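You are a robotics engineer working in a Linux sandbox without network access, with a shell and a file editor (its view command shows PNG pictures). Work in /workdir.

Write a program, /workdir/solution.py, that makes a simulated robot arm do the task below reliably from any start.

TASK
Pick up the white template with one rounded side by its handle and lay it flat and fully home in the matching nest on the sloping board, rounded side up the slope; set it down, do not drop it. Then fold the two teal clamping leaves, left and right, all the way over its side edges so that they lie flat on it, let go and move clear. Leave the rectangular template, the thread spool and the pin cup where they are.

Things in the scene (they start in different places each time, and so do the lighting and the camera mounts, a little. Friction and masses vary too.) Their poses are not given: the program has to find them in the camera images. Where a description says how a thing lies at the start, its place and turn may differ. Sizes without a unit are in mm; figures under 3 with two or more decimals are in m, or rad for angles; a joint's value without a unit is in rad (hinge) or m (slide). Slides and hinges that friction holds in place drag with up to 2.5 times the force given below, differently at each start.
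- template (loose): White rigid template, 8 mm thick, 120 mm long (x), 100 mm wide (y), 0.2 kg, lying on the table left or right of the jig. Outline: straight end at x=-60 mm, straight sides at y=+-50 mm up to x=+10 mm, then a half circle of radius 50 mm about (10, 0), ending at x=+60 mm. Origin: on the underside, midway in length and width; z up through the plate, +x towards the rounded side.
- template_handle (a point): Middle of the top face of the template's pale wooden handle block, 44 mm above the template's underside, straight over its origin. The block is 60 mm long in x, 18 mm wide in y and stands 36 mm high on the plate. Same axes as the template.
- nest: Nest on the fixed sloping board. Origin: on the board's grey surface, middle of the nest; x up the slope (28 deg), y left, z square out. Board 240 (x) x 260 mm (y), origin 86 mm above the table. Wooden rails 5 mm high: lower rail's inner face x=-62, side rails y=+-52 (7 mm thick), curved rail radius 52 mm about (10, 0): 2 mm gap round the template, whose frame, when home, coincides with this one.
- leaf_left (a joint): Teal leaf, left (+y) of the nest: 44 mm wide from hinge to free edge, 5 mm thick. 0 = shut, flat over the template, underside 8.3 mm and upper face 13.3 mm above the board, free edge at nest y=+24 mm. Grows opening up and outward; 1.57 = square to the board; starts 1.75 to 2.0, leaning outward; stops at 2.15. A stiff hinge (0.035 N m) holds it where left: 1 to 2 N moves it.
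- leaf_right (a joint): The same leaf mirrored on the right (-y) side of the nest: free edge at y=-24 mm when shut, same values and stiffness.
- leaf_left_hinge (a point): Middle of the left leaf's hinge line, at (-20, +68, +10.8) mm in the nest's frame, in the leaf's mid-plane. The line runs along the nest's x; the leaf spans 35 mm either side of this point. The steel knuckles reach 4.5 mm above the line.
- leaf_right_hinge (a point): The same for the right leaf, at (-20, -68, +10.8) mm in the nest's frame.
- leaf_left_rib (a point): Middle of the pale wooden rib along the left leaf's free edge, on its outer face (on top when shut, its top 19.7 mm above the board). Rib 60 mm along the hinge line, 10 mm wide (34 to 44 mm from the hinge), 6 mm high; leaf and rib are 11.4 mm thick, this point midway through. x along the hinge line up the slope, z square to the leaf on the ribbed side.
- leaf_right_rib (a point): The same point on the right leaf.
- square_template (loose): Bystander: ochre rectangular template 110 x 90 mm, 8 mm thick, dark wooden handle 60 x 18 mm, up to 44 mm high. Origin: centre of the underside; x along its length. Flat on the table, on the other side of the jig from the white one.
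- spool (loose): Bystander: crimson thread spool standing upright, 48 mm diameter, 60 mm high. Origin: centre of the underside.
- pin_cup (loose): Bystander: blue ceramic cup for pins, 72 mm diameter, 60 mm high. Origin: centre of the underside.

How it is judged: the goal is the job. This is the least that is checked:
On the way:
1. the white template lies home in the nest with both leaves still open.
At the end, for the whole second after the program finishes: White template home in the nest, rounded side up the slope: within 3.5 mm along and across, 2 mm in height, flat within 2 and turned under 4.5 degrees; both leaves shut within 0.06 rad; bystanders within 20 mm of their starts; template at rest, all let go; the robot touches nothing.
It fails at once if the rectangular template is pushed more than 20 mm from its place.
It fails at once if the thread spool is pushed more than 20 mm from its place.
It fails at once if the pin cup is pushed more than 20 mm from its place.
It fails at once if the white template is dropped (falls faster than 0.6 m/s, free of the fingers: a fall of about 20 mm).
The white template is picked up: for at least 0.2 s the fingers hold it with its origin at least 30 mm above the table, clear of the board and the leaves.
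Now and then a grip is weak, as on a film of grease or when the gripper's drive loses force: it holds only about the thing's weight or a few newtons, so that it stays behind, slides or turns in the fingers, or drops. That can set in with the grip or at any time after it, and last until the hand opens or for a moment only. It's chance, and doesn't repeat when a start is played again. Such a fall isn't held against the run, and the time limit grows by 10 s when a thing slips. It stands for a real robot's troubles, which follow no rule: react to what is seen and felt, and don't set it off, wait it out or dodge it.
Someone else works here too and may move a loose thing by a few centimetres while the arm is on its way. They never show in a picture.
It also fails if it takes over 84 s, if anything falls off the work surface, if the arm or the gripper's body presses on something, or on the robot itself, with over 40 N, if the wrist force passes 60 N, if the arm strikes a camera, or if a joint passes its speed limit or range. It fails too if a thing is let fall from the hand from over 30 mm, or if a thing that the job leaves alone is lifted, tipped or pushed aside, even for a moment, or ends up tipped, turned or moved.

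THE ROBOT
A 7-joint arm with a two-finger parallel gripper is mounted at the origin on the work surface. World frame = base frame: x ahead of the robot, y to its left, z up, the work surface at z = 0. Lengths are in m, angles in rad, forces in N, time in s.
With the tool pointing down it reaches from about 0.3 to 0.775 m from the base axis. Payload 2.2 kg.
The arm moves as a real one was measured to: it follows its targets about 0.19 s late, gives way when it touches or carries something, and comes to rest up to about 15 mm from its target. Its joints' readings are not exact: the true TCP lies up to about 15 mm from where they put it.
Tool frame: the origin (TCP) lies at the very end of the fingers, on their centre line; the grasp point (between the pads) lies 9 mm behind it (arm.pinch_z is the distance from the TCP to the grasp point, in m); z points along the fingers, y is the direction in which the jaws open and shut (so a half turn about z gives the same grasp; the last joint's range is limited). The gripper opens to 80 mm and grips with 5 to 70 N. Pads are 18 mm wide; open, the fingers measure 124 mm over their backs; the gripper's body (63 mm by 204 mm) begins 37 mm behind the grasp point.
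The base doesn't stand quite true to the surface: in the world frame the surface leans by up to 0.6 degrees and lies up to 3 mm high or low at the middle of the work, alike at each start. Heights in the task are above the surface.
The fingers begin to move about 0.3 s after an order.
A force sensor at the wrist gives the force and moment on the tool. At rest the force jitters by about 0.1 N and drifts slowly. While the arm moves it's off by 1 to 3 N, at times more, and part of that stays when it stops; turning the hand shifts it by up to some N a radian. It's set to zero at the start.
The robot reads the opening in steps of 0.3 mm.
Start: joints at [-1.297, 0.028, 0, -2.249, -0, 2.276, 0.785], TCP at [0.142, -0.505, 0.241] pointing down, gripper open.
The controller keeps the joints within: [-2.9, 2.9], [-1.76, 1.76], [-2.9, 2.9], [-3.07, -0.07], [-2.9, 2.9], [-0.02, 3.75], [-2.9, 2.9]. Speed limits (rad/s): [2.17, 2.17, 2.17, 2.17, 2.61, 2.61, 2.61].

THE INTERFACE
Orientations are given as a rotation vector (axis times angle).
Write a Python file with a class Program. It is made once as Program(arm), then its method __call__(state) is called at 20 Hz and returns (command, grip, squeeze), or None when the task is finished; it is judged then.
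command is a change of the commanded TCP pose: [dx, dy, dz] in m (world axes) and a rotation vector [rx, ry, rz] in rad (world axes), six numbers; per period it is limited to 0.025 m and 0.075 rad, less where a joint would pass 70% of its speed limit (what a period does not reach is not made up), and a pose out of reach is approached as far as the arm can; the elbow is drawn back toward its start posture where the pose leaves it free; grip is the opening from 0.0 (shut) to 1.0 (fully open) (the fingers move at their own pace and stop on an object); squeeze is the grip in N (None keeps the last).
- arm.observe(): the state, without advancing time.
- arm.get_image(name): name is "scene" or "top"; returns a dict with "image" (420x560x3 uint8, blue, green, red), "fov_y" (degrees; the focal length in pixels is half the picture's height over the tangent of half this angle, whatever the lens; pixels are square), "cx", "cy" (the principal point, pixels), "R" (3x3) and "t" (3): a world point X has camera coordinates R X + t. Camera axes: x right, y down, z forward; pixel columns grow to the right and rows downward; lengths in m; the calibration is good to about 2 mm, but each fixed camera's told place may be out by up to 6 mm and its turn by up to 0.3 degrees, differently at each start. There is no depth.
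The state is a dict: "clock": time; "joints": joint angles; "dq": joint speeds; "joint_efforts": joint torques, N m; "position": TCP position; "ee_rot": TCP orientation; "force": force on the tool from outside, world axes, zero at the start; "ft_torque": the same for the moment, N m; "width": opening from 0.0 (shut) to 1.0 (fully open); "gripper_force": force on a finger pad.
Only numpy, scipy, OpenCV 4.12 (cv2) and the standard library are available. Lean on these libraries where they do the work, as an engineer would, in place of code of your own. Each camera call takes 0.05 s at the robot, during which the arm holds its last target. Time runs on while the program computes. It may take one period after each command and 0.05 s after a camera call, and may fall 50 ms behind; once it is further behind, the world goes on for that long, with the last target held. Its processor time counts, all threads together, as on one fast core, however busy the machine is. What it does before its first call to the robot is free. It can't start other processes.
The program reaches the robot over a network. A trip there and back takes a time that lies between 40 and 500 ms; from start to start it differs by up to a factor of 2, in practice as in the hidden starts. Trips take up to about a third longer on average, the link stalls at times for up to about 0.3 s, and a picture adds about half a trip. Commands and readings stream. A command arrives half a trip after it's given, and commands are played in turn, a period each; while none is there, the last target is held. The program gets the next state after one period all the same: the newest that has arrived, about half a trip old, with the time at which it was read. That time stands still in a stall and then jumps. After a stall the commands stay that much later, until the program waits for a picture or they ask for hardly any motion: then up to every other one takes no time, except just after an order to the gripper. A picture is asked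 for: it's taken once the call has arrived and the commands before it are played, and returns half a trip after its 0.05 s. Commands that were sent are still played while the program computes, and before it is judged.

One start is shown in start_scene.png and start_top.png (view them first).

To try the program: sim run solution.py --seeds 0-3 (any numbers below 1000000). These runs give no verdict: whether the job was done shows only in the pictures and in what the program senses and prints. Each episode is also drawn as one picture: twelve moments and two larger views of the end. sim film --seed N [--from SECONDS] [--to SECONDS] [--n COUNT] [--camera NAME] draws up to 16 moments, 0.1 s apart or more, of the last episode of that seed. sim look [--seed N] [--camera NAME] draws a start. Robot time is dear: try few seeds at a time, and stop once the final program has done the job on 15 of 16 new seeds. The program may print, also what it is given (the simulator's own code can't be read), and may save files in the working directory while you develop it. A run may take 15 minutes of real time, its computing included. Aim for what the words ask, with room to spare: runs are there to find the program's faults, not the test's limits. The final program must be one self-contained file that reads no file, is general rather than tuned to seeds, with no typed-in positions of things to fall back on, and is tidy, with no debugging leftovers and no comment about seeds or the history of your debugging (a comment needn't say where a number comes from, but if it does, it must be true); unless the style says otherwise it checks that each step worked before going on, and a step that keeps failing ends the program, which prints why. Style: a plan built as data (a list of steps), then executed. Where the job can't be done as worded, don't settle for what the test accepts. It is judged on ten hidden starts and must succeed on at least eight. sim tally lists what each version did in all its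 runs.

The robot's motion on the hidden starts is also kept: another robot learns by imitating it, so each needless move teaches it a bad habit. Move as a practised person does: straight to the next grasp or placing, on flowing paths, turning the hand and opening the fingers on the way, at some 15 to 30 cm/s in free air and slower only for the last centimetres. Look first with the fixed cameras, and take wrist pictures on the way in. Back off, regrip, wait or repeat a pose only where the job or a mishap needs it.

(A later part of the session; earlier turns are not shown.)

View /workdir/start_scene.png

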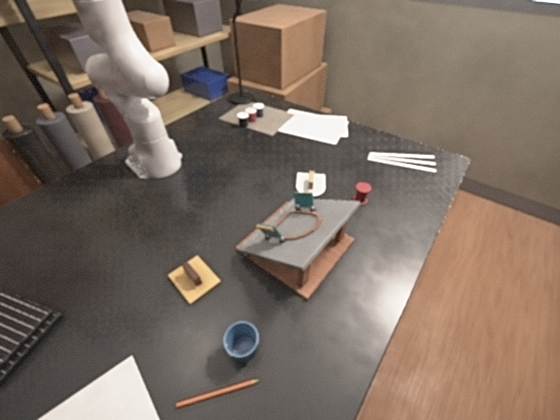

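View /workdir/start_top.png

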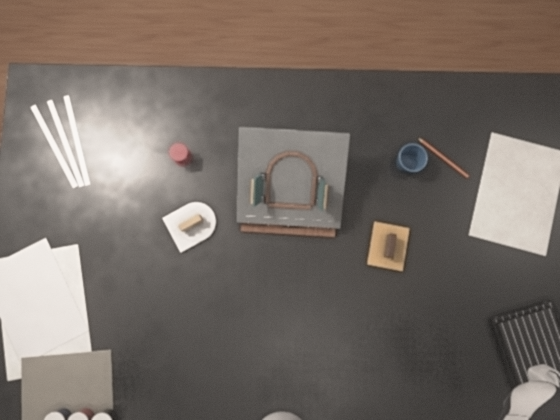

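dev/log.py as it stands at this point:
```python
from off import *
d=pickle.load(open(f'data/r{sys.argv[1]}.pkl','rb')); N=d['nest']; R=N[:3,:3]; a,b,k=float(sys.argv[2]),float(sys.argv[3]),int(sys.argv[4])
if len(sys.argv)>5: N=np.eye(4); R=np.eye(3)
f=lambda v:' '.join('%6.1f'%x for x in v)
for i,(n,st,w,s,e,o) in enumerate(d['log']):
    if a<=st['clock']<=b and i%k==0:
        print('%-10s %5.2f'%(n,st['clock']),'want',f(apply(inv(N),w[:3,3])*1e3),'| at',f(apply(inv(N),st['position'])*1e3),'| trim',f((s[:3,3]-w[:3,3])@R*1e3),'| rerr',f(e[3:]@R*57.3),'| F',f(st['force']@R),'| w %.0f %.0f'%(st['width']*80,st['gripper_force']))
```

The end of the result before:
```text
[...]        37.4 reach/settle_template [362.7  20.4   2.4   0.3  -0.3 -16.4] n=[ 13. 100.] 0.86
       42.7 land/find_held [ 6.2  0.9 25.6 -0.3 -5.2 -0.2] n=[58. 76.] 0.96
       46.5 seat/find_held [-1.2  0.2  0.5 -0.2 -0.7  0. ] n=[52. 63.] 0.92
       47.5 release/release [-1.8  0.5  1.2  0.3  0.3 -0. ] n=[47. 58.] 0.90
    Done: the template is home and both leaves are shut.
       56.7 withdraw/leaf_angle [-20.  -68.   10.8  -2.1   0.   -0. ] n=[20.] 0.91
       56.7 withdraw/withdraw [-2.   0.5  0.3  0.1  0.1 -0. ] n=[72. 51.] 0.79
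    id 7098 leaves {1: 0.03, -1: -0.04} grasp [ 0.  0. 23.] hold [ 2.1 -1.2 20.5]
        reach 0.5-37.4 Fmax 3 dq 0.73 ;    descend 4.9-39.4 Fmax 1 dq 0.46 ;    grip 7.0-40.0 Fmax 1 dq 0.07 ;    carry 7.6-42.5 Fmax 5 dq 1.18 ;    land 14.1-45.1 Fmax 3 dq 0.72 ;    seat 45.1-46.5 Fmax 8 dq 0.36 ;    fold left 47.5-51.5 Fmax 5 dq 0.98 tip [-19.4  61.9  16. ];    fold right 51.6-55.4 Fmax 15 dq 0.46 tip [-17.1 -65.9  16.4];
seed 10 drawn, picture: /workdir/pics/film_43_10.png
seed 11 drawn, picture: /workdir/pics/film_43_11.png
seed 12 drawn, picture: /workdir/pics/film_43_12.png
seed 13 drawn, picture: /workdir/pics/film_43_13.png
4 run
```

View /workdir/pics/film_43_12.png

View /workdir/pics/film_43_13.png

```bash
cd /workdir && python dev/log.py 7098 7.4 15.2 2 w; python dev/log.py 7098 26.5 29.2 1 w;  python dev/log.py 3632 7.4 10.7 2 w
```

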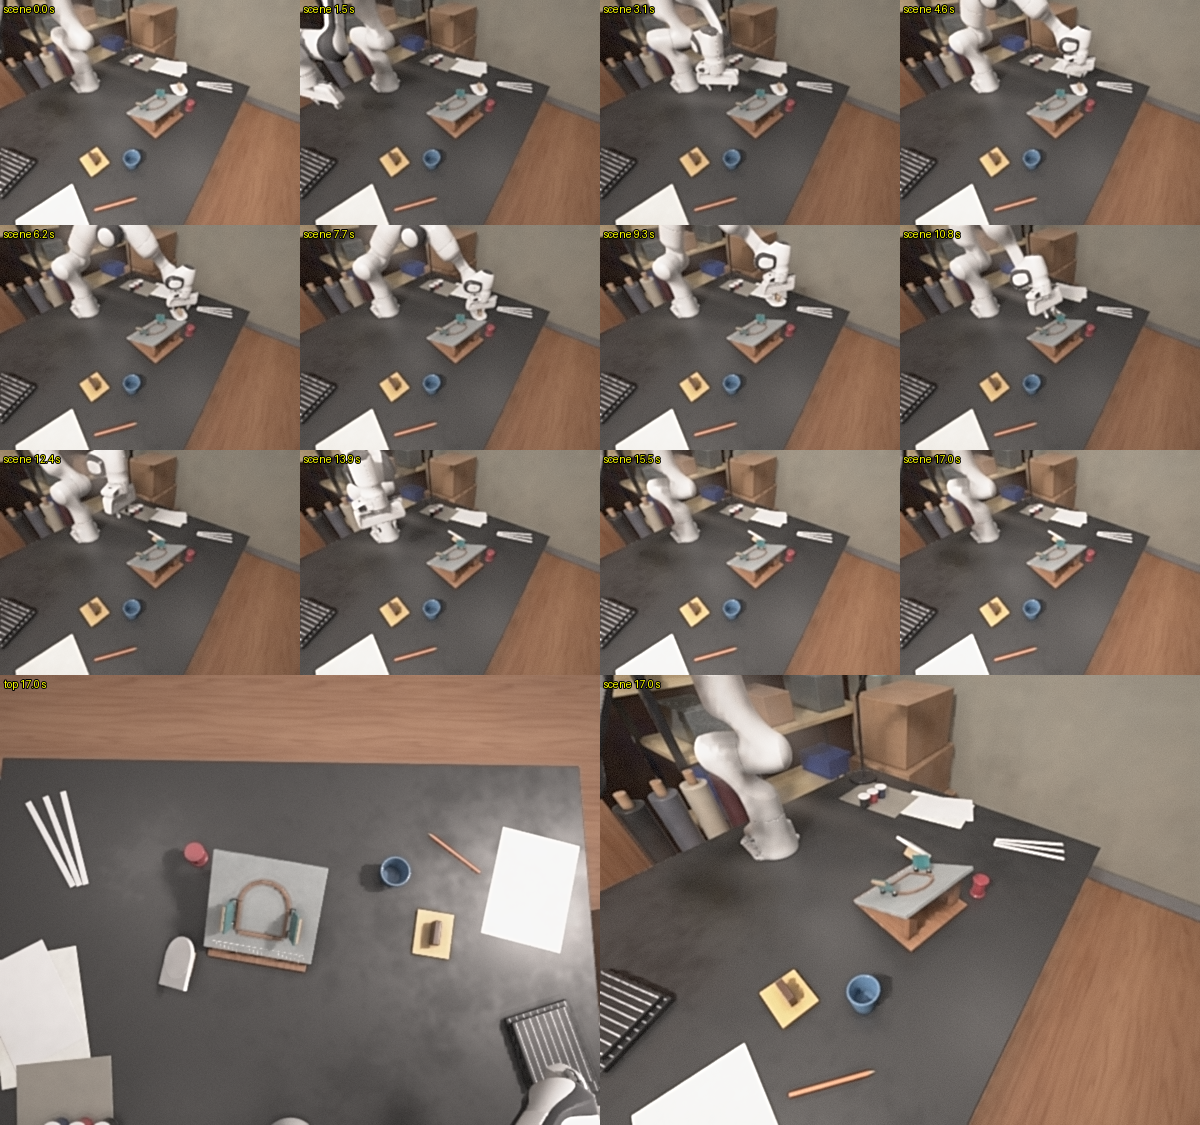

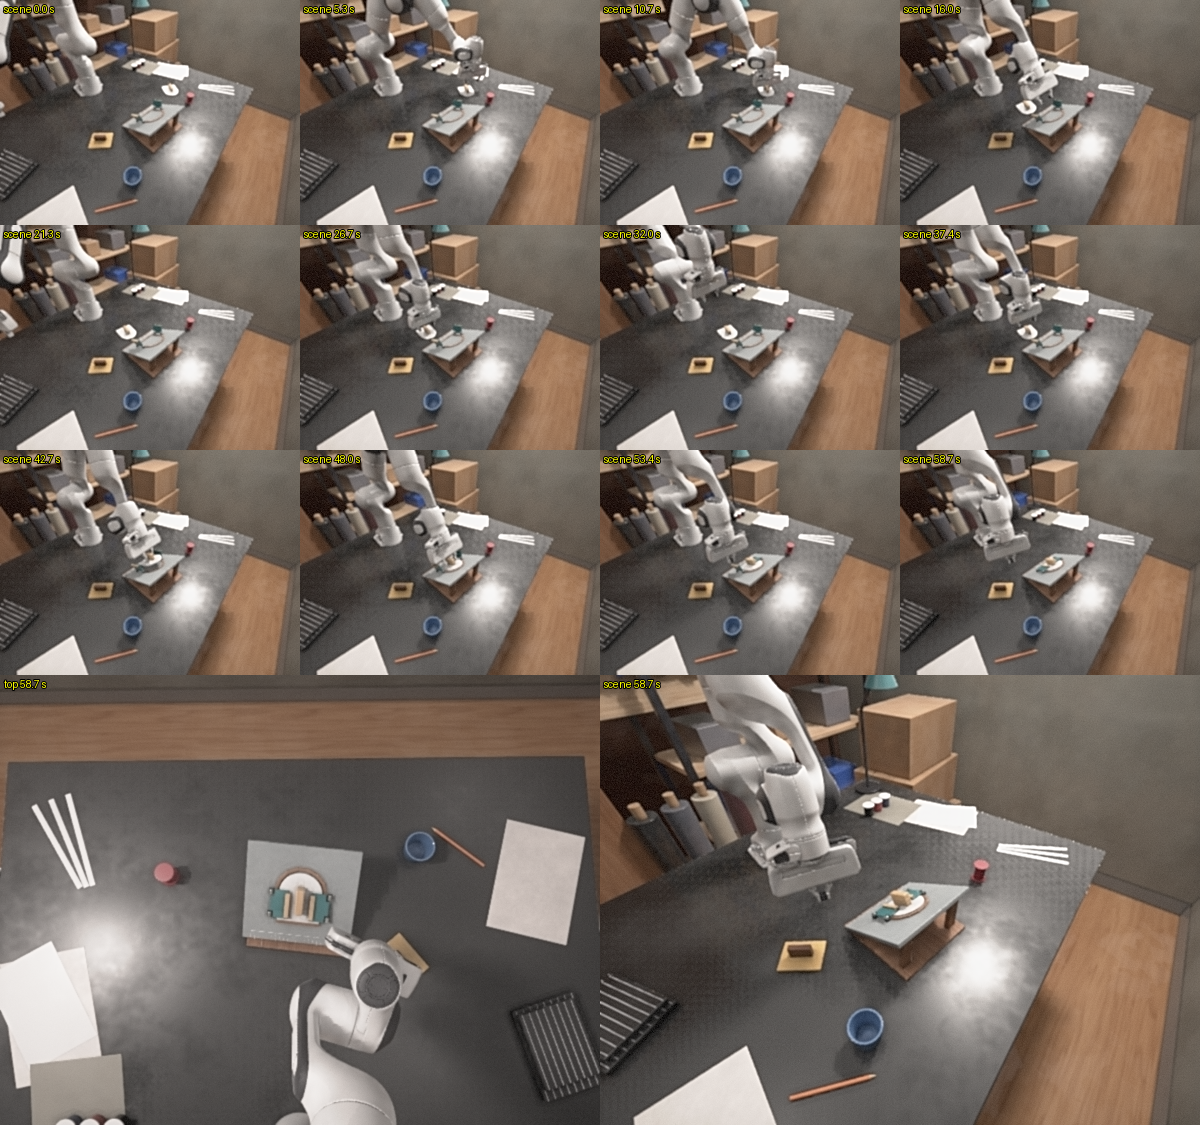

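```text
grip        7.49 want  459.2  322.0   25.7 | at  460.8  323.1   24.6 | trim    1.1    4.1   -0.2 | rerr   -0.0   -0.1    0.1 | F    0.5   -0.3    0.4 | w 28 0
grip        7.58 want  459.2  322.0   25.7 | at  460.7  323.1   24.4 | trim    0.9    3.9    0.1 | rerr   -0.0   -0.1    0.1 | F    0.5   -0.4    0.2 | w 19 0
carry       7.69 want  459.2  322.0   26.0 | at  460.7  323.1   24.3 | trim    0.3    3.5    3.4 | rerr   -0.0   -0.1    0.1 | F   -0.5   -1.1    2.9 | w 18 45
carry       7.79 want  459.2  322.0   28.1 | at  460.7  323.1   24.3 | trim   -1.1    2.4    7.7 | rerr   -0.0   -0.1    0.1 | F   -0.3   -0.7    2.2 | w 18 34
carry       7.89 want  459.2  322.0   28.0 | at  460.7  323.1   24.2 | trim   -1.7    1.9    9.7 | rerr   -0.0   -0.1    0.2 | F    0.1   -0.6    0.8 | w 18 7
carry       7.99 want  459.2  322.0   27.3 | at  460.8  323.1   24.0 | trim   -1.7    2.0    9.8 | rerr   -0.0   -0.1    0.2 | F   -0.1   -0.8    0.8 | w 18 7
carry       8.09 want  459.2  322.0   25.8 | at  460.8  323.1   23.9 | trim   -1.1    2.5    8.6 | rerr   -0.0   -0.1    0.1 | F    0.2   -0.5   -0.5 | w 18 7
carry       8.19 want  459.2  322.0   23.9 | at  461.2  323.3   24.8 | trim   -0.1    3.2    6.8 | rerr   -0.0   -0.0    0.1 | F   -0.0   -0.4   -0.6 | w 18 7
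carry       8.29 want  459.2  322.0   22.4 | at  462.0  324.0   27.3 | trim    0.4    3.6    4.9 | rerr   -0.1    0.2    0.1 | F    0.3   -0.2   -0.6 | w 18 7
carry       8.39 want  459.2  322.0   21.8 | at  462.3  324.2   29.7 | trim    0.3    3.5    3.8 | rerr   -0.2    0.3    0.0 | F    0.4   -0.1   -0.3 | w 18 7
carry       8.49 want  459.2  322.0   21.7 | at  462.2  324.2   30.8 | trim   -0.1    3.2    2.6 | rerr   -0.2    0.4    0.0 | F    0.6   -0.2   -0.1 | w 18 7
carry       8.57 want  459.2  322.0   21.7 | at  462.1  324.2   30.7 | trim   -0.6    2.8    1.5 | rerr   -0.2    0.4   -0.0 | F    0.9    0.3    0.8 | w 18 7
carry       8.68 want  459.2  322.0   21.7 | at  462.1  324.3   30.6 | trim   -1.2    2.3    0.1 | rerr   -0.2    0.4   -0.0 | F    1.2    0.4    0.9 | w 18 7
carry       8.79 want  459.2  322.0   21.7 | at  462.0  324.2   30.4 | trim   -1.7    1.9   -1.3 | rerr   -0.1    0.4   -0.0 | F    1.0    0.4    0.9 | w 18 7
carry       8.89 want  459.2  322.0   21.7 | at  461.8  324.1   30.0 | trim   -2.2    1.5   -2.5 | rerr   -0.1    0.3   -0.0 | F    0.6    0.3    0.9 | w 18 7
carry       8.99 want  459.2  322.0   21.7 | at  461.4  323.9   29.1 | trim   -2.5    1.2   -3.5 | rerr   -0.1    0.3   -0.0 | F    0.9    0.2    0.7 | w 18 7
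carry       9.09 want  459.2  322.0   21.7 | at  461.1  323.6   27.9 | trim   -2.8    0.9   -4.1 | rerr   -0.0    0.2   -0.0 | F    1.0    0.5    0.7 | w 18 7
carry       9.19 want  460.7  323.3   26.5 | at  460.7  323.3   26.5 | trim   -2.9    0.9   -4.5 | rerr    0.0    0.0    0.0 | F    0.7    0.8    0.7 | w 18 7
carry       9.29 want  460.7  323.3   26.5 | at  460.4  323.1   25.0 | trim   -3.1    0.8   -5.9 | rerr    0.0   -0.0    0.0 | F    0.8    0.5    0.6 | w 18 7
carry       9.39 want  460.7  323.3   26.5 | at  460.1  322.8   23.6 | trim   -3.3    0.7   -6.9 | rerr    0.0   -0.1    0.0 | F    0.6    0.2    0.5 | w 18 7
carry       9.49 want  460.7  323.3   26.5 | at  459.8  322.6   22.5 | trim   -3.4    0.5   -7.5 | rerr    0.0   -0.1    0.0 | F    0.8    0.6    0.5 | w 18 7
carry       9.58 want  460.7  323.3   26.5 | at  459.7  322.5   22.1 | trim   -3.5    0.5   -7.7 | rerr    0.0   -0.1    0.0 | F    0.3   -0.3   -0.0 | w 18 7
carry       9.69 want  460.7  323.3   26.5 | at  459.7  322.5   22.0 | trim   -3.6    0.4   -7.8 | rerr    0.0   -0.1    0.0 | F    0.9    0.2    0.9 | w 18 7
carry       9.79 want  460.7  323.3   26.5 | at  459.6  322.4   21.9 | trim   -3.7    0.4   -7.8 | rerr    0.0   -0.1    0.0 | F    0.4   -0.2    0.2 | w 19 0
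grip        9.89 want  460.7  323.3   26.5 | at  459.6  322.3   21.8 | trim   -3.7    0.3   -7.8 | rerr    0.0   -0.1    0.0 | F    0.5   -0.3    0.2 | w 28 0
grip        9.99 want  460.7  323.3   26.5 | at  459.6  322.2   21.7 | trim   -3.8    0.3   -7.8 | rerr    0.0   -0.1    0.0 | F    0.3   -0.2    0.1 | w 37 0
grip       10.09 want  460.7  323.3   26.5 | at  459.5  322.1   21.6 | trim   -3.8    0.3   -7.7 | rerr    0.1   -0.2    0.0 | F    0.4   -0.2    0.1 | w 41 0
grip       10.19 want  460.7  323.3   26.5 | at  459.4  322.0   21.5 | trim   -3.8    0.2   -7.7 | rerr    0.1   -0.2    0.0 | F    0.4   -0.2    0.3 | w 42 0
grip       10.29 want  460.7  323.3   26.5 | at  459.4  322.0   21.4 | trim   -3.9    0.2   -7.6 | rerr    0.1   -0.2    0.0 | F    0.3   -0.1    0.2 | w 42 0
grip       10.38 want  460.7  323.3   26.5 | at  459.3  322.0   21.3 | trim   -3.9    0.2   -7.6 | rerr    0.1   -0.2    0.0 | F    0.3   -0.1    0.1 | w 42 0
grip       10.48 want  460.7  323.3   26.5 | at  459.3  321.9   21.3 | trim   -3.9    0.2   -7.5 | rerr    0.1   -0.2    0.0 | F    0.5   -0.1    0.1 | w 37 0
grip       10.59 want  460.7  323.3   26.5 | at  459.3  321.9   21.3 | trim   -4.0    0.1   -7.5 | rerr    0.1   -0.2    0.0 | F    0.5   -0.2    0.3 | w 27 0
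carry      10.69 want  460.7  323.3   26.5 | at  459.3  322.0   21.2 | trim   -3.6    0.5   -5.3 | rerr    0.1   -0.2    0.0 | F    0.8    0.2   -1.0 | w 18 44
carry      10.78 want  460.7  323.3   27.5 | at  459.2  321.9   21.2 | trim   -3.5    0.6   -0.7 | rerr    0.1   -0.2    0.0 | F   -0.5   -0.9    3.5 | w 18 45
carry      10.88 want  460.7  323.3   31.3 | at  459.2  321.9   21.2 | trim   -5.3   -0.6    5.4 | rerr    0.1   -0.2    0.0 | F   -1.0   -1.1    4.5 | w 18 45
carry      10.99 want  460.7  323.3   39.3 | at  459.2  322.0   21.2 | trim   -7.5   -2.2    9.3 | rerr    0.1   -0.2    0.0 | F   -0.8   -1.3    4.7 | w 18 45
carry      11.09 want  460.7  323.3   51.5 | at  459.2  322.0   21.2 | trim   -8.2   -2.7   10.8 | rerr    0.1   -0.2    0.0 | F   -0.3   -0.6    2.4 | w 18 45
carry      11.19 want  460.6  323.3   66.5 | at  459.3  322.0   21.3 | trim   -8.2   -2.8   11.6 | rerr    0.1   -0.2    0.0 | F    0.8   -0.1   -1.5 | w 18 45
carry      11.29 want  460.6  323.3   82.5 | at  459.5  322.3   21.9 | trim   -8.1   -3.0   12.0 | rerr    0.1   -0.2   -0.0 | F    0.4   -0.1   -3.0 | w 18 45
carry      11.39 want  460.5  323.3   98.5 | at  460.3  323.0   25.9 | trim   -8.1   -3.2   12.1 | rerr    0.0   -0.0   -0.0 | F    0.8   -0.2   -3.4 | w 18 45
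carry      11.49 want  460.6  322.7  114.2 | at  460.8  323.4   34.7 | trim   -8.1   -3.3   12.2 | rerr    0.1   -0.0   -0.0 | F    0.1    0.1   -3.5 | w 18 45
carry      11.59 want  461.4  319.2  128.4 | at  461.6  323.6   48.2 | trim   -7.9   -3.6   12.3 | rerr    0.1   -0.0   -0.0 | F    0.2    0.1   -3.2 | w 18 45
carry      11.69 want  463.5  309.8  139.5 | at  462.7  323.6   64.9 | trim   -7.6   -4.0   12.4 | rerr    0.1    0.0    0.0 | F    0.3   -0.7   -2.7 | w 18 45
carry      11.79 want  467.4  293.0  146.8 | at  463.4  323.4   82.9 | trim   -7.3   -4.3   12.2 | rerr    0.1    0.1    0.0 | F    0.5    0.0   -1.9 | w 18 45
carry      11.88 want  472.6  270.3  151.0 | at  463.7  323.1   99.3 | trim   -6.2   -3.9   10.4 | rerr    0.1    0.1    0.1 | F    0.7   -0.6   -2.7 | w 18 45
carry      11.98 want  478.5  244.7  153.7 | at  463.5  322.3  116.1 | trim   -5.9   -3.7    9.8 | rerr    0.0    0.1    0.1 | F    0.4   -0.2   -2.8 | w 18 45
carry      12.09 want  484.6  218.5  156.1 | at  464.0  318.9  132.0 | trim   -5.8   -3.7    9.5 | rerr   -0.0    0.1    0.1 | F   -0.1    0.5   -2.1 | w 18 45
carry      12.19 want  490.7  192.3  158.4 | at  466.0  310.4  143.3 | trim   -5.7   -3.7    9.2 | rerr   -0.2    0.2    0.3 | F    0.1    1.2   -1.4 | w 18 45
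carry      12.28 want  496.7  166.1  160.8 | at  468.7  297.7  149.5 | trim   -5.5   -3.8    9.0 | rerr   -0.5   -0.1    0.8 | F   -0.0    1.2   -1.8 | w 18 45
carry      12.39 want  502.8  139.9  163.2 | at  474.8  271.0  154.0 | trim   -5.5   -3.8    8.8 | rerr   -0.5   -0.1    0.8 | F   -0.4    0.7   -1.7 | w 18 45
carry      12.49 want  508.7  114.3  165.6 | at  481.5  243.1  155.5 | trim   -5.4   -3.5    8.6 | rerr   -0.6    0.0    1.1 | F    1.1    0.3   -2.1 | w 18 45
carry      12.59 want  514.3   90.2  167.8 | at  488.1  214.1  156.5 | trim   -5.5   -2.8    8.5 | rerr   -0.5    0.0    1.3 | F    0.3   -0.3   -3.0 | w 18 45
carry      12.69 want  519.5   67.8  169.8 | at  494.3  186.0  158.1 | trim   -5.4   -2.5    8.4 | rerr   -0.5    0.0    1.3 | F    0.2   -0.5   -2.0 | w 18 45
carry      12.79 want  524.3   47.1  171.4 | at  500.1  159.1  160.3 | trim   -5.4   -2.3    8.3 | rerr   -0.5    0.1    1.4 | F    0.4    0.2   -2.7 | w 18 45
carry      12.89 want  529.0   28.1  172.2 | at  505.7  133.1  162.8 | trim   -4.7   -2.1    7.5 | rerr   -0.6    0.0    1.4 | F    0.6   -0.1   -2.5 | w 18 45
carry      12.98 want  533.6   12.3  170.9 | at  510.6  109.6  165.1 | trim   -2.5   -2.1    4.6 | rerr   -0.6   -0.0    1.6 | F    0.5    0.5   -1.8 | w 18 45
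carry      13.09 want  537.7    1.9  167.0 | at  516.0   82.8  167.9 | trim   -1.3   -2.0    3.0 | rerr   -0.4    0.1    1.4 | F    0.8   -1.4   -1.9 | w 18 45
carry      13.18 want  541.1   -2.5  161.2 | at  519.8   63.8  169.8 | trim   -1.2   -2.3    3.0 | rerr   -0.3    0.0    1.7 | F    0.2   -1.0   -2.4 | w 18 45
carry      13.29 want  544.1   -3.9  155.1 | at  525.1   39.8  172.0 | trim   -1.3   -0.9    3.0 | rerr   -0.3    0.2    1.3 | F    0.3   -0.5   -1.9 | w 18 45
carry      13.39 want  547.2   -4.3  148.6 | at  529.7   22.0  173.5 | trim   -1.4   -0.6    2.9 | rerr   -0.3    0.3    1.1 | F    0.1   -1.2   -2.3 | w 18 45
carry      13.49 want  550.6   -4.7  142.3 | at  534.6    7.5  173.8 | trim   -1.4   -0.7    2.4 | rerr   -0.4    0.2    0.9 | F    0.1   -1.0   -1.7 | w 18 45
carry      13.51 want  553.6   -5.1  136.8 | at  535.4    5.5  173.6 | trim   -0.9   -1.2    1.1 | rerr   -0.8   -2.4    1.3 | F   -0.0   -1.9   -1.7 | w 18 45
carry      13.51 want  555.7   -5.3  133.0 | at  535.4    5.5  173.6 | trim    0.2   -2.3   -0.8 | rerr   -1.2   -5.3    1.5 | F   -0.0   -1.9   -1.7 | w 18 45
carry      13.79 want  556.8   -5.4  131.0 | at  543.2   -9.9  157.8 | trim    0.3   -0.6   -0.5 | rerr    0.0   -0.0   -0.3 | F    0.3   -0.7   -2.5 | w 18 45
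carry      13.89 want  557.2   -5.5  130.4 | at  544.4  -10.1  150.3 | trim    1.0    0.2   -0.7 | rerr   -0.0   -0.4   -0.5 | F   -0.2   -0.6   -2.8 | w 18 45
carry      13.99 want  557.2   -5.5  130.3 | at  546.5   -9.2  144.4 | trim    2.0    0.8   -1.2 | rerr   -0.1   -0.8   -0.6 | F    0.1   -0.3   -2.7 | w 18 45
land       14.09 want  557.2   -5.5  130.3 | at  549.7   -8.1  139.7 | trim    2.9    1.0   -1.9 | rerr   -0.1   -0.3   -0.8 | F   -0.3   -0.1   -2.3 | w 18 45
land       14.19 want  557.2   -5.5  130.3 | at  552.8   -7.6  135.4 | trim    3.4    1.2   -2.4 | rerr   -0.1    0.6   -0.9 | F    0.2    0.1   -0.3 | w 24 0
recover    14.93 want  557.0   -5.4  130.8 | at  557.8   -6.3  129.6 | trim    1.9    1.2   -3.3 | rerr   -0.1    1.6   -0.1 | F    0.3   -0.6   -0.3 | w 1 0
recover    15.03 want  555.3   -5.2  133.5 | at  557.8   -6.3  129.6 | trim   -1.7    1.4   -0.4 | rerr   -0.1    1.6   -0.1 | F    0.0   -0.5   -0.2 | w 1 0
recover    15.13 want  551.0   -4.7  140.2 | at  557.7   -6.3  129.6 | trim   -2.6    1.5    0.7 | rerr   -0.1    1.6   -0.0 | F    0.1   -0.1   -0.3 | w 1 0
descend    26.52 want  355.3   17.4   36.4 | at  362.1   17.0   63.2 | trim   -5.4    3.0   -2.9 | rerr    0.2    0.8   -0.2 | F    0.7   -0.2    0.7 | w 80 0
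descend    26.56 want  355.3   17.4   34.3 | at  361.6   16.8   60.4 | trim   -5.5    3.0   -3.0 | rerr    0.3    0.8   -0.2 | F    1.0   -0.3    0.5 | w 80 0
descend    26.61 want  355.3   17.4   32.3 | at  360.9   16.6   56.5 | trim   -5.6    3.1   -3.1 | rerr    0.3    0.8   -0.1 | F    0.4   -0.3    0.2 | w 80 0
descend    26.65 want  355.3   17.4   30.4 | at  360.1   16.5   53.1 | trim   -5.7    3.1   -3.1 | rerr    0.2    0.8   -0.1 | F    0.6   -0.7    0.0 | w 80 0
descend    26.72 want  355.3   17.5   28.8 | at  358.5   16.5   47.4 | trim   -5.7    3.2   -3.3 | rerr    0.2    0.8   -0.1 | F    0.5   -1.0   -0.1 | w 80 0
descend    26.75 want  355.3   17.5   27.5 | at  357.6   16.6   44.6 | trim   -5.7    3.2   -3.4 | rerr    0.2    0.8   -0.1 | F    0.2   -1.0   -0.0 | w 80 0
descend    26.82 want  355.3   17.5   26.6 | at  356.1   16.8   39.5 | trim   -5.5    3.2   -3.4 | rerr    0.1    0.7   -0.1 | F    0.6   -0.2   -0.4 | w 80 0
descend    26.86 want  355.3   17.5   26.0 | at  355.4   17.0   36.7 | trim   -5.3    3.2   -3.5 | rerr    0.1    0.6   -0.0 | F   -0.4    0.0   -0.4 | w 80 0
descend    26.89 want  355.3   17.5   25.8 | at  355.0   17.2   34.7 | trim   -5.1    3.1   -3.5 | rerr    0.1    0.6   -0.0 | F    0.5   -0.3   -0.1 | w 80 0
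descend    26.89 want  355.3   17.5   25.7 | at  355.0   17.2   34.7 | trim   -5.0    3.1   -3.5 | rerr    0.1    0.6   -0.0 | F    0.5   -0.3   -0.1 | w 80 0
descend    26.89 want  355.3   17.5   25.7 | at  355.0   17.2   34.7 | trim   -4.9    3.1   -3.6 | rerr    0.1    0.6   -0.0 | F    0.5   -0.3   -0.1 | w 80 0
descend    27.07 want  355.3   17.5   25.7 | at  354.8   17.8   26.6 | trim   -4.8    3.0   -3.5 | rerr    0.0    0.4   -0.0 | F    0.4   -0.2    0.2 | w 80 0
descend    27.12 want  355.3   17.5   25.7 | at  355.0   17.9   24.9 | trim   -4.8    2.9   -3.3 | rerr    0.0    0.3   -0.1 | F    0.6   -0.2    0.3 | w 80 0
descend    27.17 want  355.3   17.5   25.7 | at  355.2   18.0   23.6 | trim   -4.8    2.8   -2.9 | rerr    0.0    0.3   -0.1 | F    0.4   -0.4    0.4 | w 80 0
descend    27.22 want  355.3   17.5   25.7 | at  355.4   18.1   22.7 | trim   -4.9    2.7   -2.4 | rerr    0.0    0.2   -0.1 | F    0.7   -0.6   -0.1 | w 80 0
descend    27.27 want  355.3   17.5   25.7 | at  355.7   18.2   22.0 | trim   -5.0    2.6   -2.0 | rerr    0.0    0.2   -0.1 | F    0.6   -0.5   -0.1 | w 80 0
descend    27.30 want  355.3   17.5   25.7 | at  355.9   18.2   21.6 | trim   -5.0    2.5   -1.5 | rerr    0.0    0.2   -0.1 | F    0.7   -0.5   -0.2 | w 78 0
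grip       27.37 want  355.3   17.5   25.7 | at  356.2   18.3   21.2 | trim   -5.0    2.6   -1.9 | rerr    0.0    0.2   -0.1 | F    0.6   -0.3    0.1 | w 73 0
grip       27.42 want  355.3   17.5   25.7 | at  356.5   18.3   21.0 | trim   -5.0    2.7   -2.1 | rerr    0.0    0.2   -0.1 | F    0.5   -0.5    0.3 | w 68 0
grip       27.47 want  355.3   17.5   25.7 | at  356.7   18.3   20.9 | trim   -5.0    2.7   -2.3 | rerr    0.0    0.2   -0.1 | F    0.5   -0.4    0.0 | w 64 0
grip       27.52 want  355.3   17.5   25.7 | at  356.9   18.3   20.9 | trim   -5.0    2.7   -2.3 | rerr    0.0    0.2   -0.1 | F    0.6   -0.3    0.1 | w 59 0
grip       27.57 want  355.3   17.5   25.7 | at  357.1   18.3   21.0 | trim   -5.0    2.7   -2.3 | rerr    0.0    0.2   -0.1 | F    0.5   -0.2    0.2 | w 54 0
grip       27.62 want  355.3   17.5   25.7 | at  357.2   18.3   21.0 | trim   -4.9    2.7   -2.4 | rerr    0.0    0.2   -0.1 | F    0.7   -0.2    0.2 | w 49 0
grip       27.67 want  355.3   17.5   25.7 | at  357.2   18.3   21.0 | trim   -4.9    2.7   -2.4 | rerr    0.0    0.2   -0.1 | F    0.6   -0.3    0.1 | w 44 0
grip       27.72 want  355.3   17.5   25.7 | at  357.2   18.3   21.0 | trim   -4.9    2.7   -2.4 | rerr    0.0    0.2   -0.1 | F    0.6   -0.5    0.2 | w 39 0
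grip       27.77 want  355.3   17.5   25.7 | at  357.2   18.3   21.0 | trim   -4.9    2.7   -2.4 | rerr    0.0    0.2   -0.1 | F    0.7   -0.4    0.1 | w 34 0
grip       27.82 want  355.3   17.5   25.7 | at  357.2   18.3   21.0 | trim   -4.9    2.7   -2.4 | rerr    0.0    0.2   -0.1 | F    0.5   -0.2    0.3 | w 29 0
grip       27.86 want  355.3   17.5   25.7 | at  357.2   18.3   21.0 | trim   -4.9    2.7   -2.4 | rerr    0.0    0.2   -0.1 | F    0.6   -0.3    0.2 | w 25 0
grip       27.92 want  355.3   17.5   25.7 | at  357.2   18.3   21.0 | trim   -4.9    2.7   -2.4 | rerr    0.0    0.2   -0.1 | F    0.7   -0.6   -0.1 | w 19 0
carry      27.97 want  355.3   17.5   25.8 | at  357.2   18.3   21.0 | trim   -5.2    2.5   -0.6 | rerr    0.0    0.2   -0.1 | F    0.7    0.4    0.4 | w 18 45
carry      28.02 want  355.3   17.5   26.0 | at  357.2   18.3   21.0 | trim   -5.4    2.3    1.5 | rerr    0.0    0.2   -0.1 | F    0.4    0.1    0.3 | w 18 45
carry      28.07 want  355.3   17.5   26.7 | at  357.2   18.3   21.0 | trim   -6.0    1.8    4.3 | rerr    0.0    0.2   -0.1 | F    0.5    0.4    0.2 | w 18 45
carry      28.12 want  355.3   17.5   28.2 | at  357.2   18.3   21.0 | trim   -7.2    1.0    8.6 | rerr    0.0    0.2   -0.1 | F    0.5    0.0    0.3 | w 18 45
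carry      28.16 want  355.3   17.4   30.5 | at  357.2   18.3   21.0 | trim   -8.6    0.0   12.0 | rerr    0.0    0.2   -0.1 | F    0.4    0.0    0.4 | w 18 45
carry      28.22 want  355.3   17.4   33.9 | at  357.2   18.3   21.0 | trim  -10.2   -0.4   14.0 | rerr    0.0    0.2   -0.1 | F    0.5    0.1    0.5 | w 18 45
carry      28.27 want  355.5   17.4   38.5 | at  357.2   18.3   21.0 | trim  -11.9   -0.7   15.4 | rerr    0.0    0.2   -0.1 | F    0.5    0.1    0.5 | w 18 45
carry      28.32 want  356.1   17.3   44.1 | at  357.2   18.3   21.0 | trim  -13.1   -0.9   16.3 | rerr    0.0    0.2   -0.1 | F    0.5    0.2    0.5 | w 18 45
carry      28.36 want  357.5   17.1   50.5 | at  357.2   18.2   21.0 | trim  -13.7   -1.0   16.9 | rerr    0.0    0.2   -0.1 | F    0.5    0.2    0.6 | w 18 45
carry      28.42 want  360.0   16.8   57.5 | at  357.3   18.2   21.0 | trim  -13.3   -1.0   17.1 | rerr    0.0    0.2   -0.0 | F    0.7    0.3   -0.0 | w 18 45
carry      28.47 want  364.0   16.3   64.8 | at  357.5   18.0   21.3 | trim  -11.3   -0.8   16.9 | rerr    0.0    0.2    0.1 | F   -0.2   -0.3   -1.9 | w 18 29
carry      28.52 want  369.6   15.7   72.1 | at  357.8   17.9   21.9 | trim   -9.3   -0.4   16.7 | rerr    0.0    0.2    0.2 | F    0.7   -0.3   -2.3 | w 18 25
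carry      28.57 want  376.8   14.8   79.3 | at  357.6   17.9   23.1 | trim   -8.6   -0.1   16.8 | rerr    0.1    0.1    0.3 | F    0.1   -0.0   -2.4 | w 18 25
carry      28.62 want  385.5   13.8   86.4 | at  357.7   18.1   25.4 | trim   -8.2   -0.0   16.8 | rerr    0.1   -0.2    0.4 | F    0.4   -0.3   -3.2 | w 18 25
carry      28.67 want  395.4   12.7   93.3 | at  358.1   18.2   28.9 | trim   -8.0   -0.2   16.8 | rerr    0.1   -0.3    0.5 | F    0.8   -0.2   -2.9 | w 18 25
carry      28.72 want  406.3   11.5  100.1 | at  358.6   18.4   33.5 | trim   -7.9   -0.5   16.6 | rerr    0.1   -0.3    0.5 | F    0.4   -0.6   -3.1 | w 18 25
carry      28.77 want  417.6   10.2  106.9 | at  359.4   18.3   39.1 | trim   -7.5   -0.6   16.0 | rerr    0.1   -0.3    0.5 | F    0.2   -0.6   -3.6 | w 18 25
carry      28.82 want  429.2    8.9  113.6 | at  360.9   18.0   45.5 | trim   -6.7   -0.4   14.6 | rerr    0.1   -0.4    0.5 | F   -0.5   -0.1   -3.5 | w 18 25
carry      28.87 want  440.8    7.6  120.4 | at  363.2   17.5   52.7 | trim   -5.5   -0.2   12.6 | rerr    0.2   -0.5    0.5 | F   -0.3   -0.1   -0.7 | w 13 0
recover    28.91 want  440.8    7.6  120.4 | at  366.2   17.0   59.4 | trim   -5.1    0.1   10.8 | rerr    0.1   -0.6    0.5 | F    0.2   -0.7    0.1 | w 6 0
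recover    28.97 want  440.8    7.6  120.4 | at  372.4   16.1   69.7 | trim   -4.9    0.2    9.3 | rerr    0.1   -0.5    0.5 | F    0.2    0.1   -0.5 | w 2 0
recover    29.02 want  440.8    7.6  120.4 | at  379.4   15.2   78.9 | trim   -4.8    0.3    8.0 | rerr    0.1   -0.4    0.5 | F    0.2   -0.5    0.4 | w 1 0
recover    29.07 want  440.8    7.6  120.4 | at  387.6   14.4   88.1 | trim   -4.6    0.3    7.0 | rerr    0.1   -0.3    0.5 | F   -0.3   -0.4    0.8 | w 1 0
recover    29.11 want  440.8    7.6  120.4 | at  395.2   13.9   95.6 | trim   -4.3    0.3    6.1 | rerr    0.1   -0.2    0.5 | F   -0.5   -1.4    0.2 | w 1 0
recover    29.17 want  440.8    7.6  120.4 | at  406.7   13.5  105.7 | trim   -4.1    0.2    5.4 | rerr    0.0   -0.1    0.5 | F    0.4   -0.2    0.2 | w 1 0
carry       7.48 want  468.8  305.9   26.1 | at  469.9  306.0   23.9 | trim   -0.6    2.7    1.4 | rerr   -0.3   -0.1    0.1 | F    0.0   -0.5    0.2 | w 18 45
carry       7.58 want  468.8  305.9   27.1 | at  469.9  306.0   23.8 | trim   -1.3    2.3    5.4 | rerr   -0.3   -0.1    0.1 | F   -0.1   -0.7    1.7 | w 18 45
carry       7.67 want  468.8  305.9   30.9 | at  469.9  306.0   23.8 | trim   -2.9    1.4    9.0 | rerr   -0.2   -0.1    0.1 | F    0.0   -0.8    1.7 | w 18 45
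carry       7.78 want  468.8  305.9   38.9 | at  469.9  306.1   23.8 | trim   -5.4   -0.2   11.8 | rerr   -0.2   -0.1    0.1 | F    0.1   -1.0    1.1 | w 18 45
carry       7.88 want  468.8  305.8   51.1 | at  470.0  306.1   24.0 | trim   -6.4   -0.8   12.8 | rerr   -0.2   -0.0    0.1 | F    0.4   -0.9   -1.4 | w 18 45
carry       7.98 want  468.8  305.8   66.1 | at  470.0  306.7   24.7 | trim   -6.7   -1.3   13.1 | rerr   -0.2    0.0    0.1 | F   -0.0   -1.0   -2.9 | w 18 45
carry       8.07 want  468.8  305.7   82.0 | at  470.6  307.9   27.5 | trim   -6.8   -1.7   13.0 | rerr   -0.3    0.1    0.0 | F    0.4   -0.4   -3.2 | w 18 45
carry       8.18 want  469.0  305.2   97.8 | at  470.8  308.5   34.3 | trim   -6.8   -2.0   12.7 | rerr   -0.2    0.1   -0.0 | F    0.1   -0.0   -3.2 | w 18 45
carry       8.28 want  470.1  302.0  112.3 | at  471.3  308.6   45.6 | trim   -6.8   -2.3   12.5 | rerr   -0.1    0.0   -0.0 | F    0.1   -0.4   -3.1 | w 18 18
carry       8.38 want  470.1  302.0  111.9 | at  472.9  308.6   61.8 | trim   -7.0   -2.0   11.9 | rerr   -0.1    0.2    0.0 | F    0.5   -0.1   -0.6 | w 25 0
carry       8.47 want  470.0  302.2  109.4 | at  474.5  308.3   79.3 | trim   -5.9   -1.1    9.2 | rerr   -0.1    0.3    0.0 | F    0.7   -0.5    0.2 | w 28 0
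carry       8.58 want  469.9  302.4  103.9 | at  475.5  307.3  101.1 | trim   -3.9    0.3    5.0 | rerr   -0.1    0.5   -0.0 | F    0.1   -0.6    0.6 | w 28 0
carry       8.68 want  469.8  302.8   96.4 | at  475.5  306.1  115.1 | trim   -4.1   -0.1    3.6 | rerr   -0.2    0.6   -0.1 | F    0.5   -0.5    1.3 | w 22 0
carry       8.78 want  469.6  303.2   88.4 | at  474.6  304.7  122.7 | trim   -4.0   -0.1    0.5 | rerr   -0.4    1.0   -0.1 | F    0.4   -0.5    1.0 | w 12 0
carry       8.88 want  469.5  303.7   80.4 | at  472.1  302.7  121.4 | trim   -2.7    0.8   -1.1 | rerr   -0.2    0.8   -0.0 | F    0.1   -0.3    0.5 | w 3 0
carry       8.97 want  469.4  304.1   72.4 | at  469.8  301.2  115.9 | trim   -0.8    2.0   -1.7 | rerr   -0.2    0.7    0.0 | F    0.2   -0.5    0.4 | w 1 0
carry       9.07 want  469.2  304.5   64.4 | at  468.0  300.3  107.8 | trim    1.2    3.3   -2.3 | rerr   -0.2    0.6    0.0 | F    0.4   -0.8    0.3 | w 1 0
carry       9.18 want  469.1  304.9   56.4 | at  466.5  300.1   97.6 | trim    2.1    3.9   -2.5 | rerr   -0.1    0.4    0.1 | F    0.4   -0.4    0.1 | w 1 0
carry       9.28 want  469.0  305.3   48.6 | at  464.7  300.1   86.0 | trim    2.7    4.2   -2.4 | rerr    0.0    0.2    0.0 | F    0.2   -0.4   -0.7 | w 1 0
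carry       9.38 want  468.9  305.6   41.9 | at  464.0  300.6   77.1 | trim    3.3    4.4   -2.2 | rerr    0.2   -0.0    0.0 | F    0.1   -0.7   -0.5 | w 1 0
carry       9.47 want  468.8  305.8   37.2 | at  464.7  302.0   68.7 | trim    3.7    4.5   -2.1 | rerr    0.3   -0.1   -0.0 | F    0.2   -1.1   -0.6 | w 1 0
carry       9.57 want  468.8  305.9   34.3 | at  466.0  303.5   60.9 | trim    3.9    4.5   -2.0 | rerr    0.3   -0.2    0.0 | F    0.3   -0.5   -0.4 | w 1 0
carry       9.68 want  468.8  305.9   32.1 | at  467.0  304.6   53.2 | trim    3.9    4.5   -2.0 | rerr    0.2   -0.2    0.0 | F    0.4   -0.3   -0.1 | w 1 0
carry       9.78 want  468.8  305.9   29.9 | at  468.3  305.5   47.6 | trim    3.9    4.4   -2.4 | rerr    0.1   -0.1    0.0 | F    0.5   -0.4    4.3 | w 1 2
carry       9.88 want  469.4  306.1   47.5 | at  470.0  306.4   47.6 | trim    3.5    4.2   -4.2 | rerr   -0.0    0.1   -0.0 | F   -1.4   -1.2    7.0 | w 1 3
carry       9.97 want  469.4  306.1   47.5 | at  471.0  306.9   47.5 | trim    3.2    4.1   -5.9 | rerr   -0.1    0.2   -0.0 | F   -1.7   -1.5    8.8 | w 1 4
carry      10.07 want  469.4  306.1   47.5 | at  471.5  307.1   47.5 | trim    3.0    4.0   -6.8 | rerr   -0.2    0.3   -0.0 | F   -2.2   -1.6   10.0 | w 1 5
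carry      10.18 want  469.4  306.1   47.5 | at  472.1  307.4   47.8 | trim    2.9    4.0   -7.2 | rerr   -0.2    0.4   -0.0 | F   -0.0   -0.4    0.6 | w 1 0
carry      10.28 want  469.4  306.1   47.5 | at  472.1  307.4   47.7 | trim    2.8    4.0   -7.5 | rerr   -0.2    0.4   -0.0 | F   -0.1   -0.2    2.0 | w 1 1
carry      10.38 want  469.4  306.1   47.5 | at  471.9  307.6   47.7 | trim    2.8    4.0   -7.5 | rerr   -0.3    0.3   -0.0 | F   -0.2    0.1    2.4 | w 3 1
carry      10.48 want  469.4  306.1   47.5 | at  471.5  308.5   47.8 | trim    2.8    3.9   -7.6 | rerr   -0.3    0.3   -0.0 | F   -0.2    0.1    2.6 | w 13 1
recover    10.58 want  469.4  306.1   47.5 | at  471.3  309.2   48.0 | trim    2.4    3.3   -7.6 | rerr   -0.4    0.3    0.0 | F   -0.4    0.3    2.8 | w 23 2
recover    10.68 want  469.4  306.1   48.0 | at  471.3  309.5   48.1 | trim    1.6    2.3   -7.2 | rerr   -0.4    0.3    0.0 | F   -0.6    0.3    3.2 | w 32 2
```

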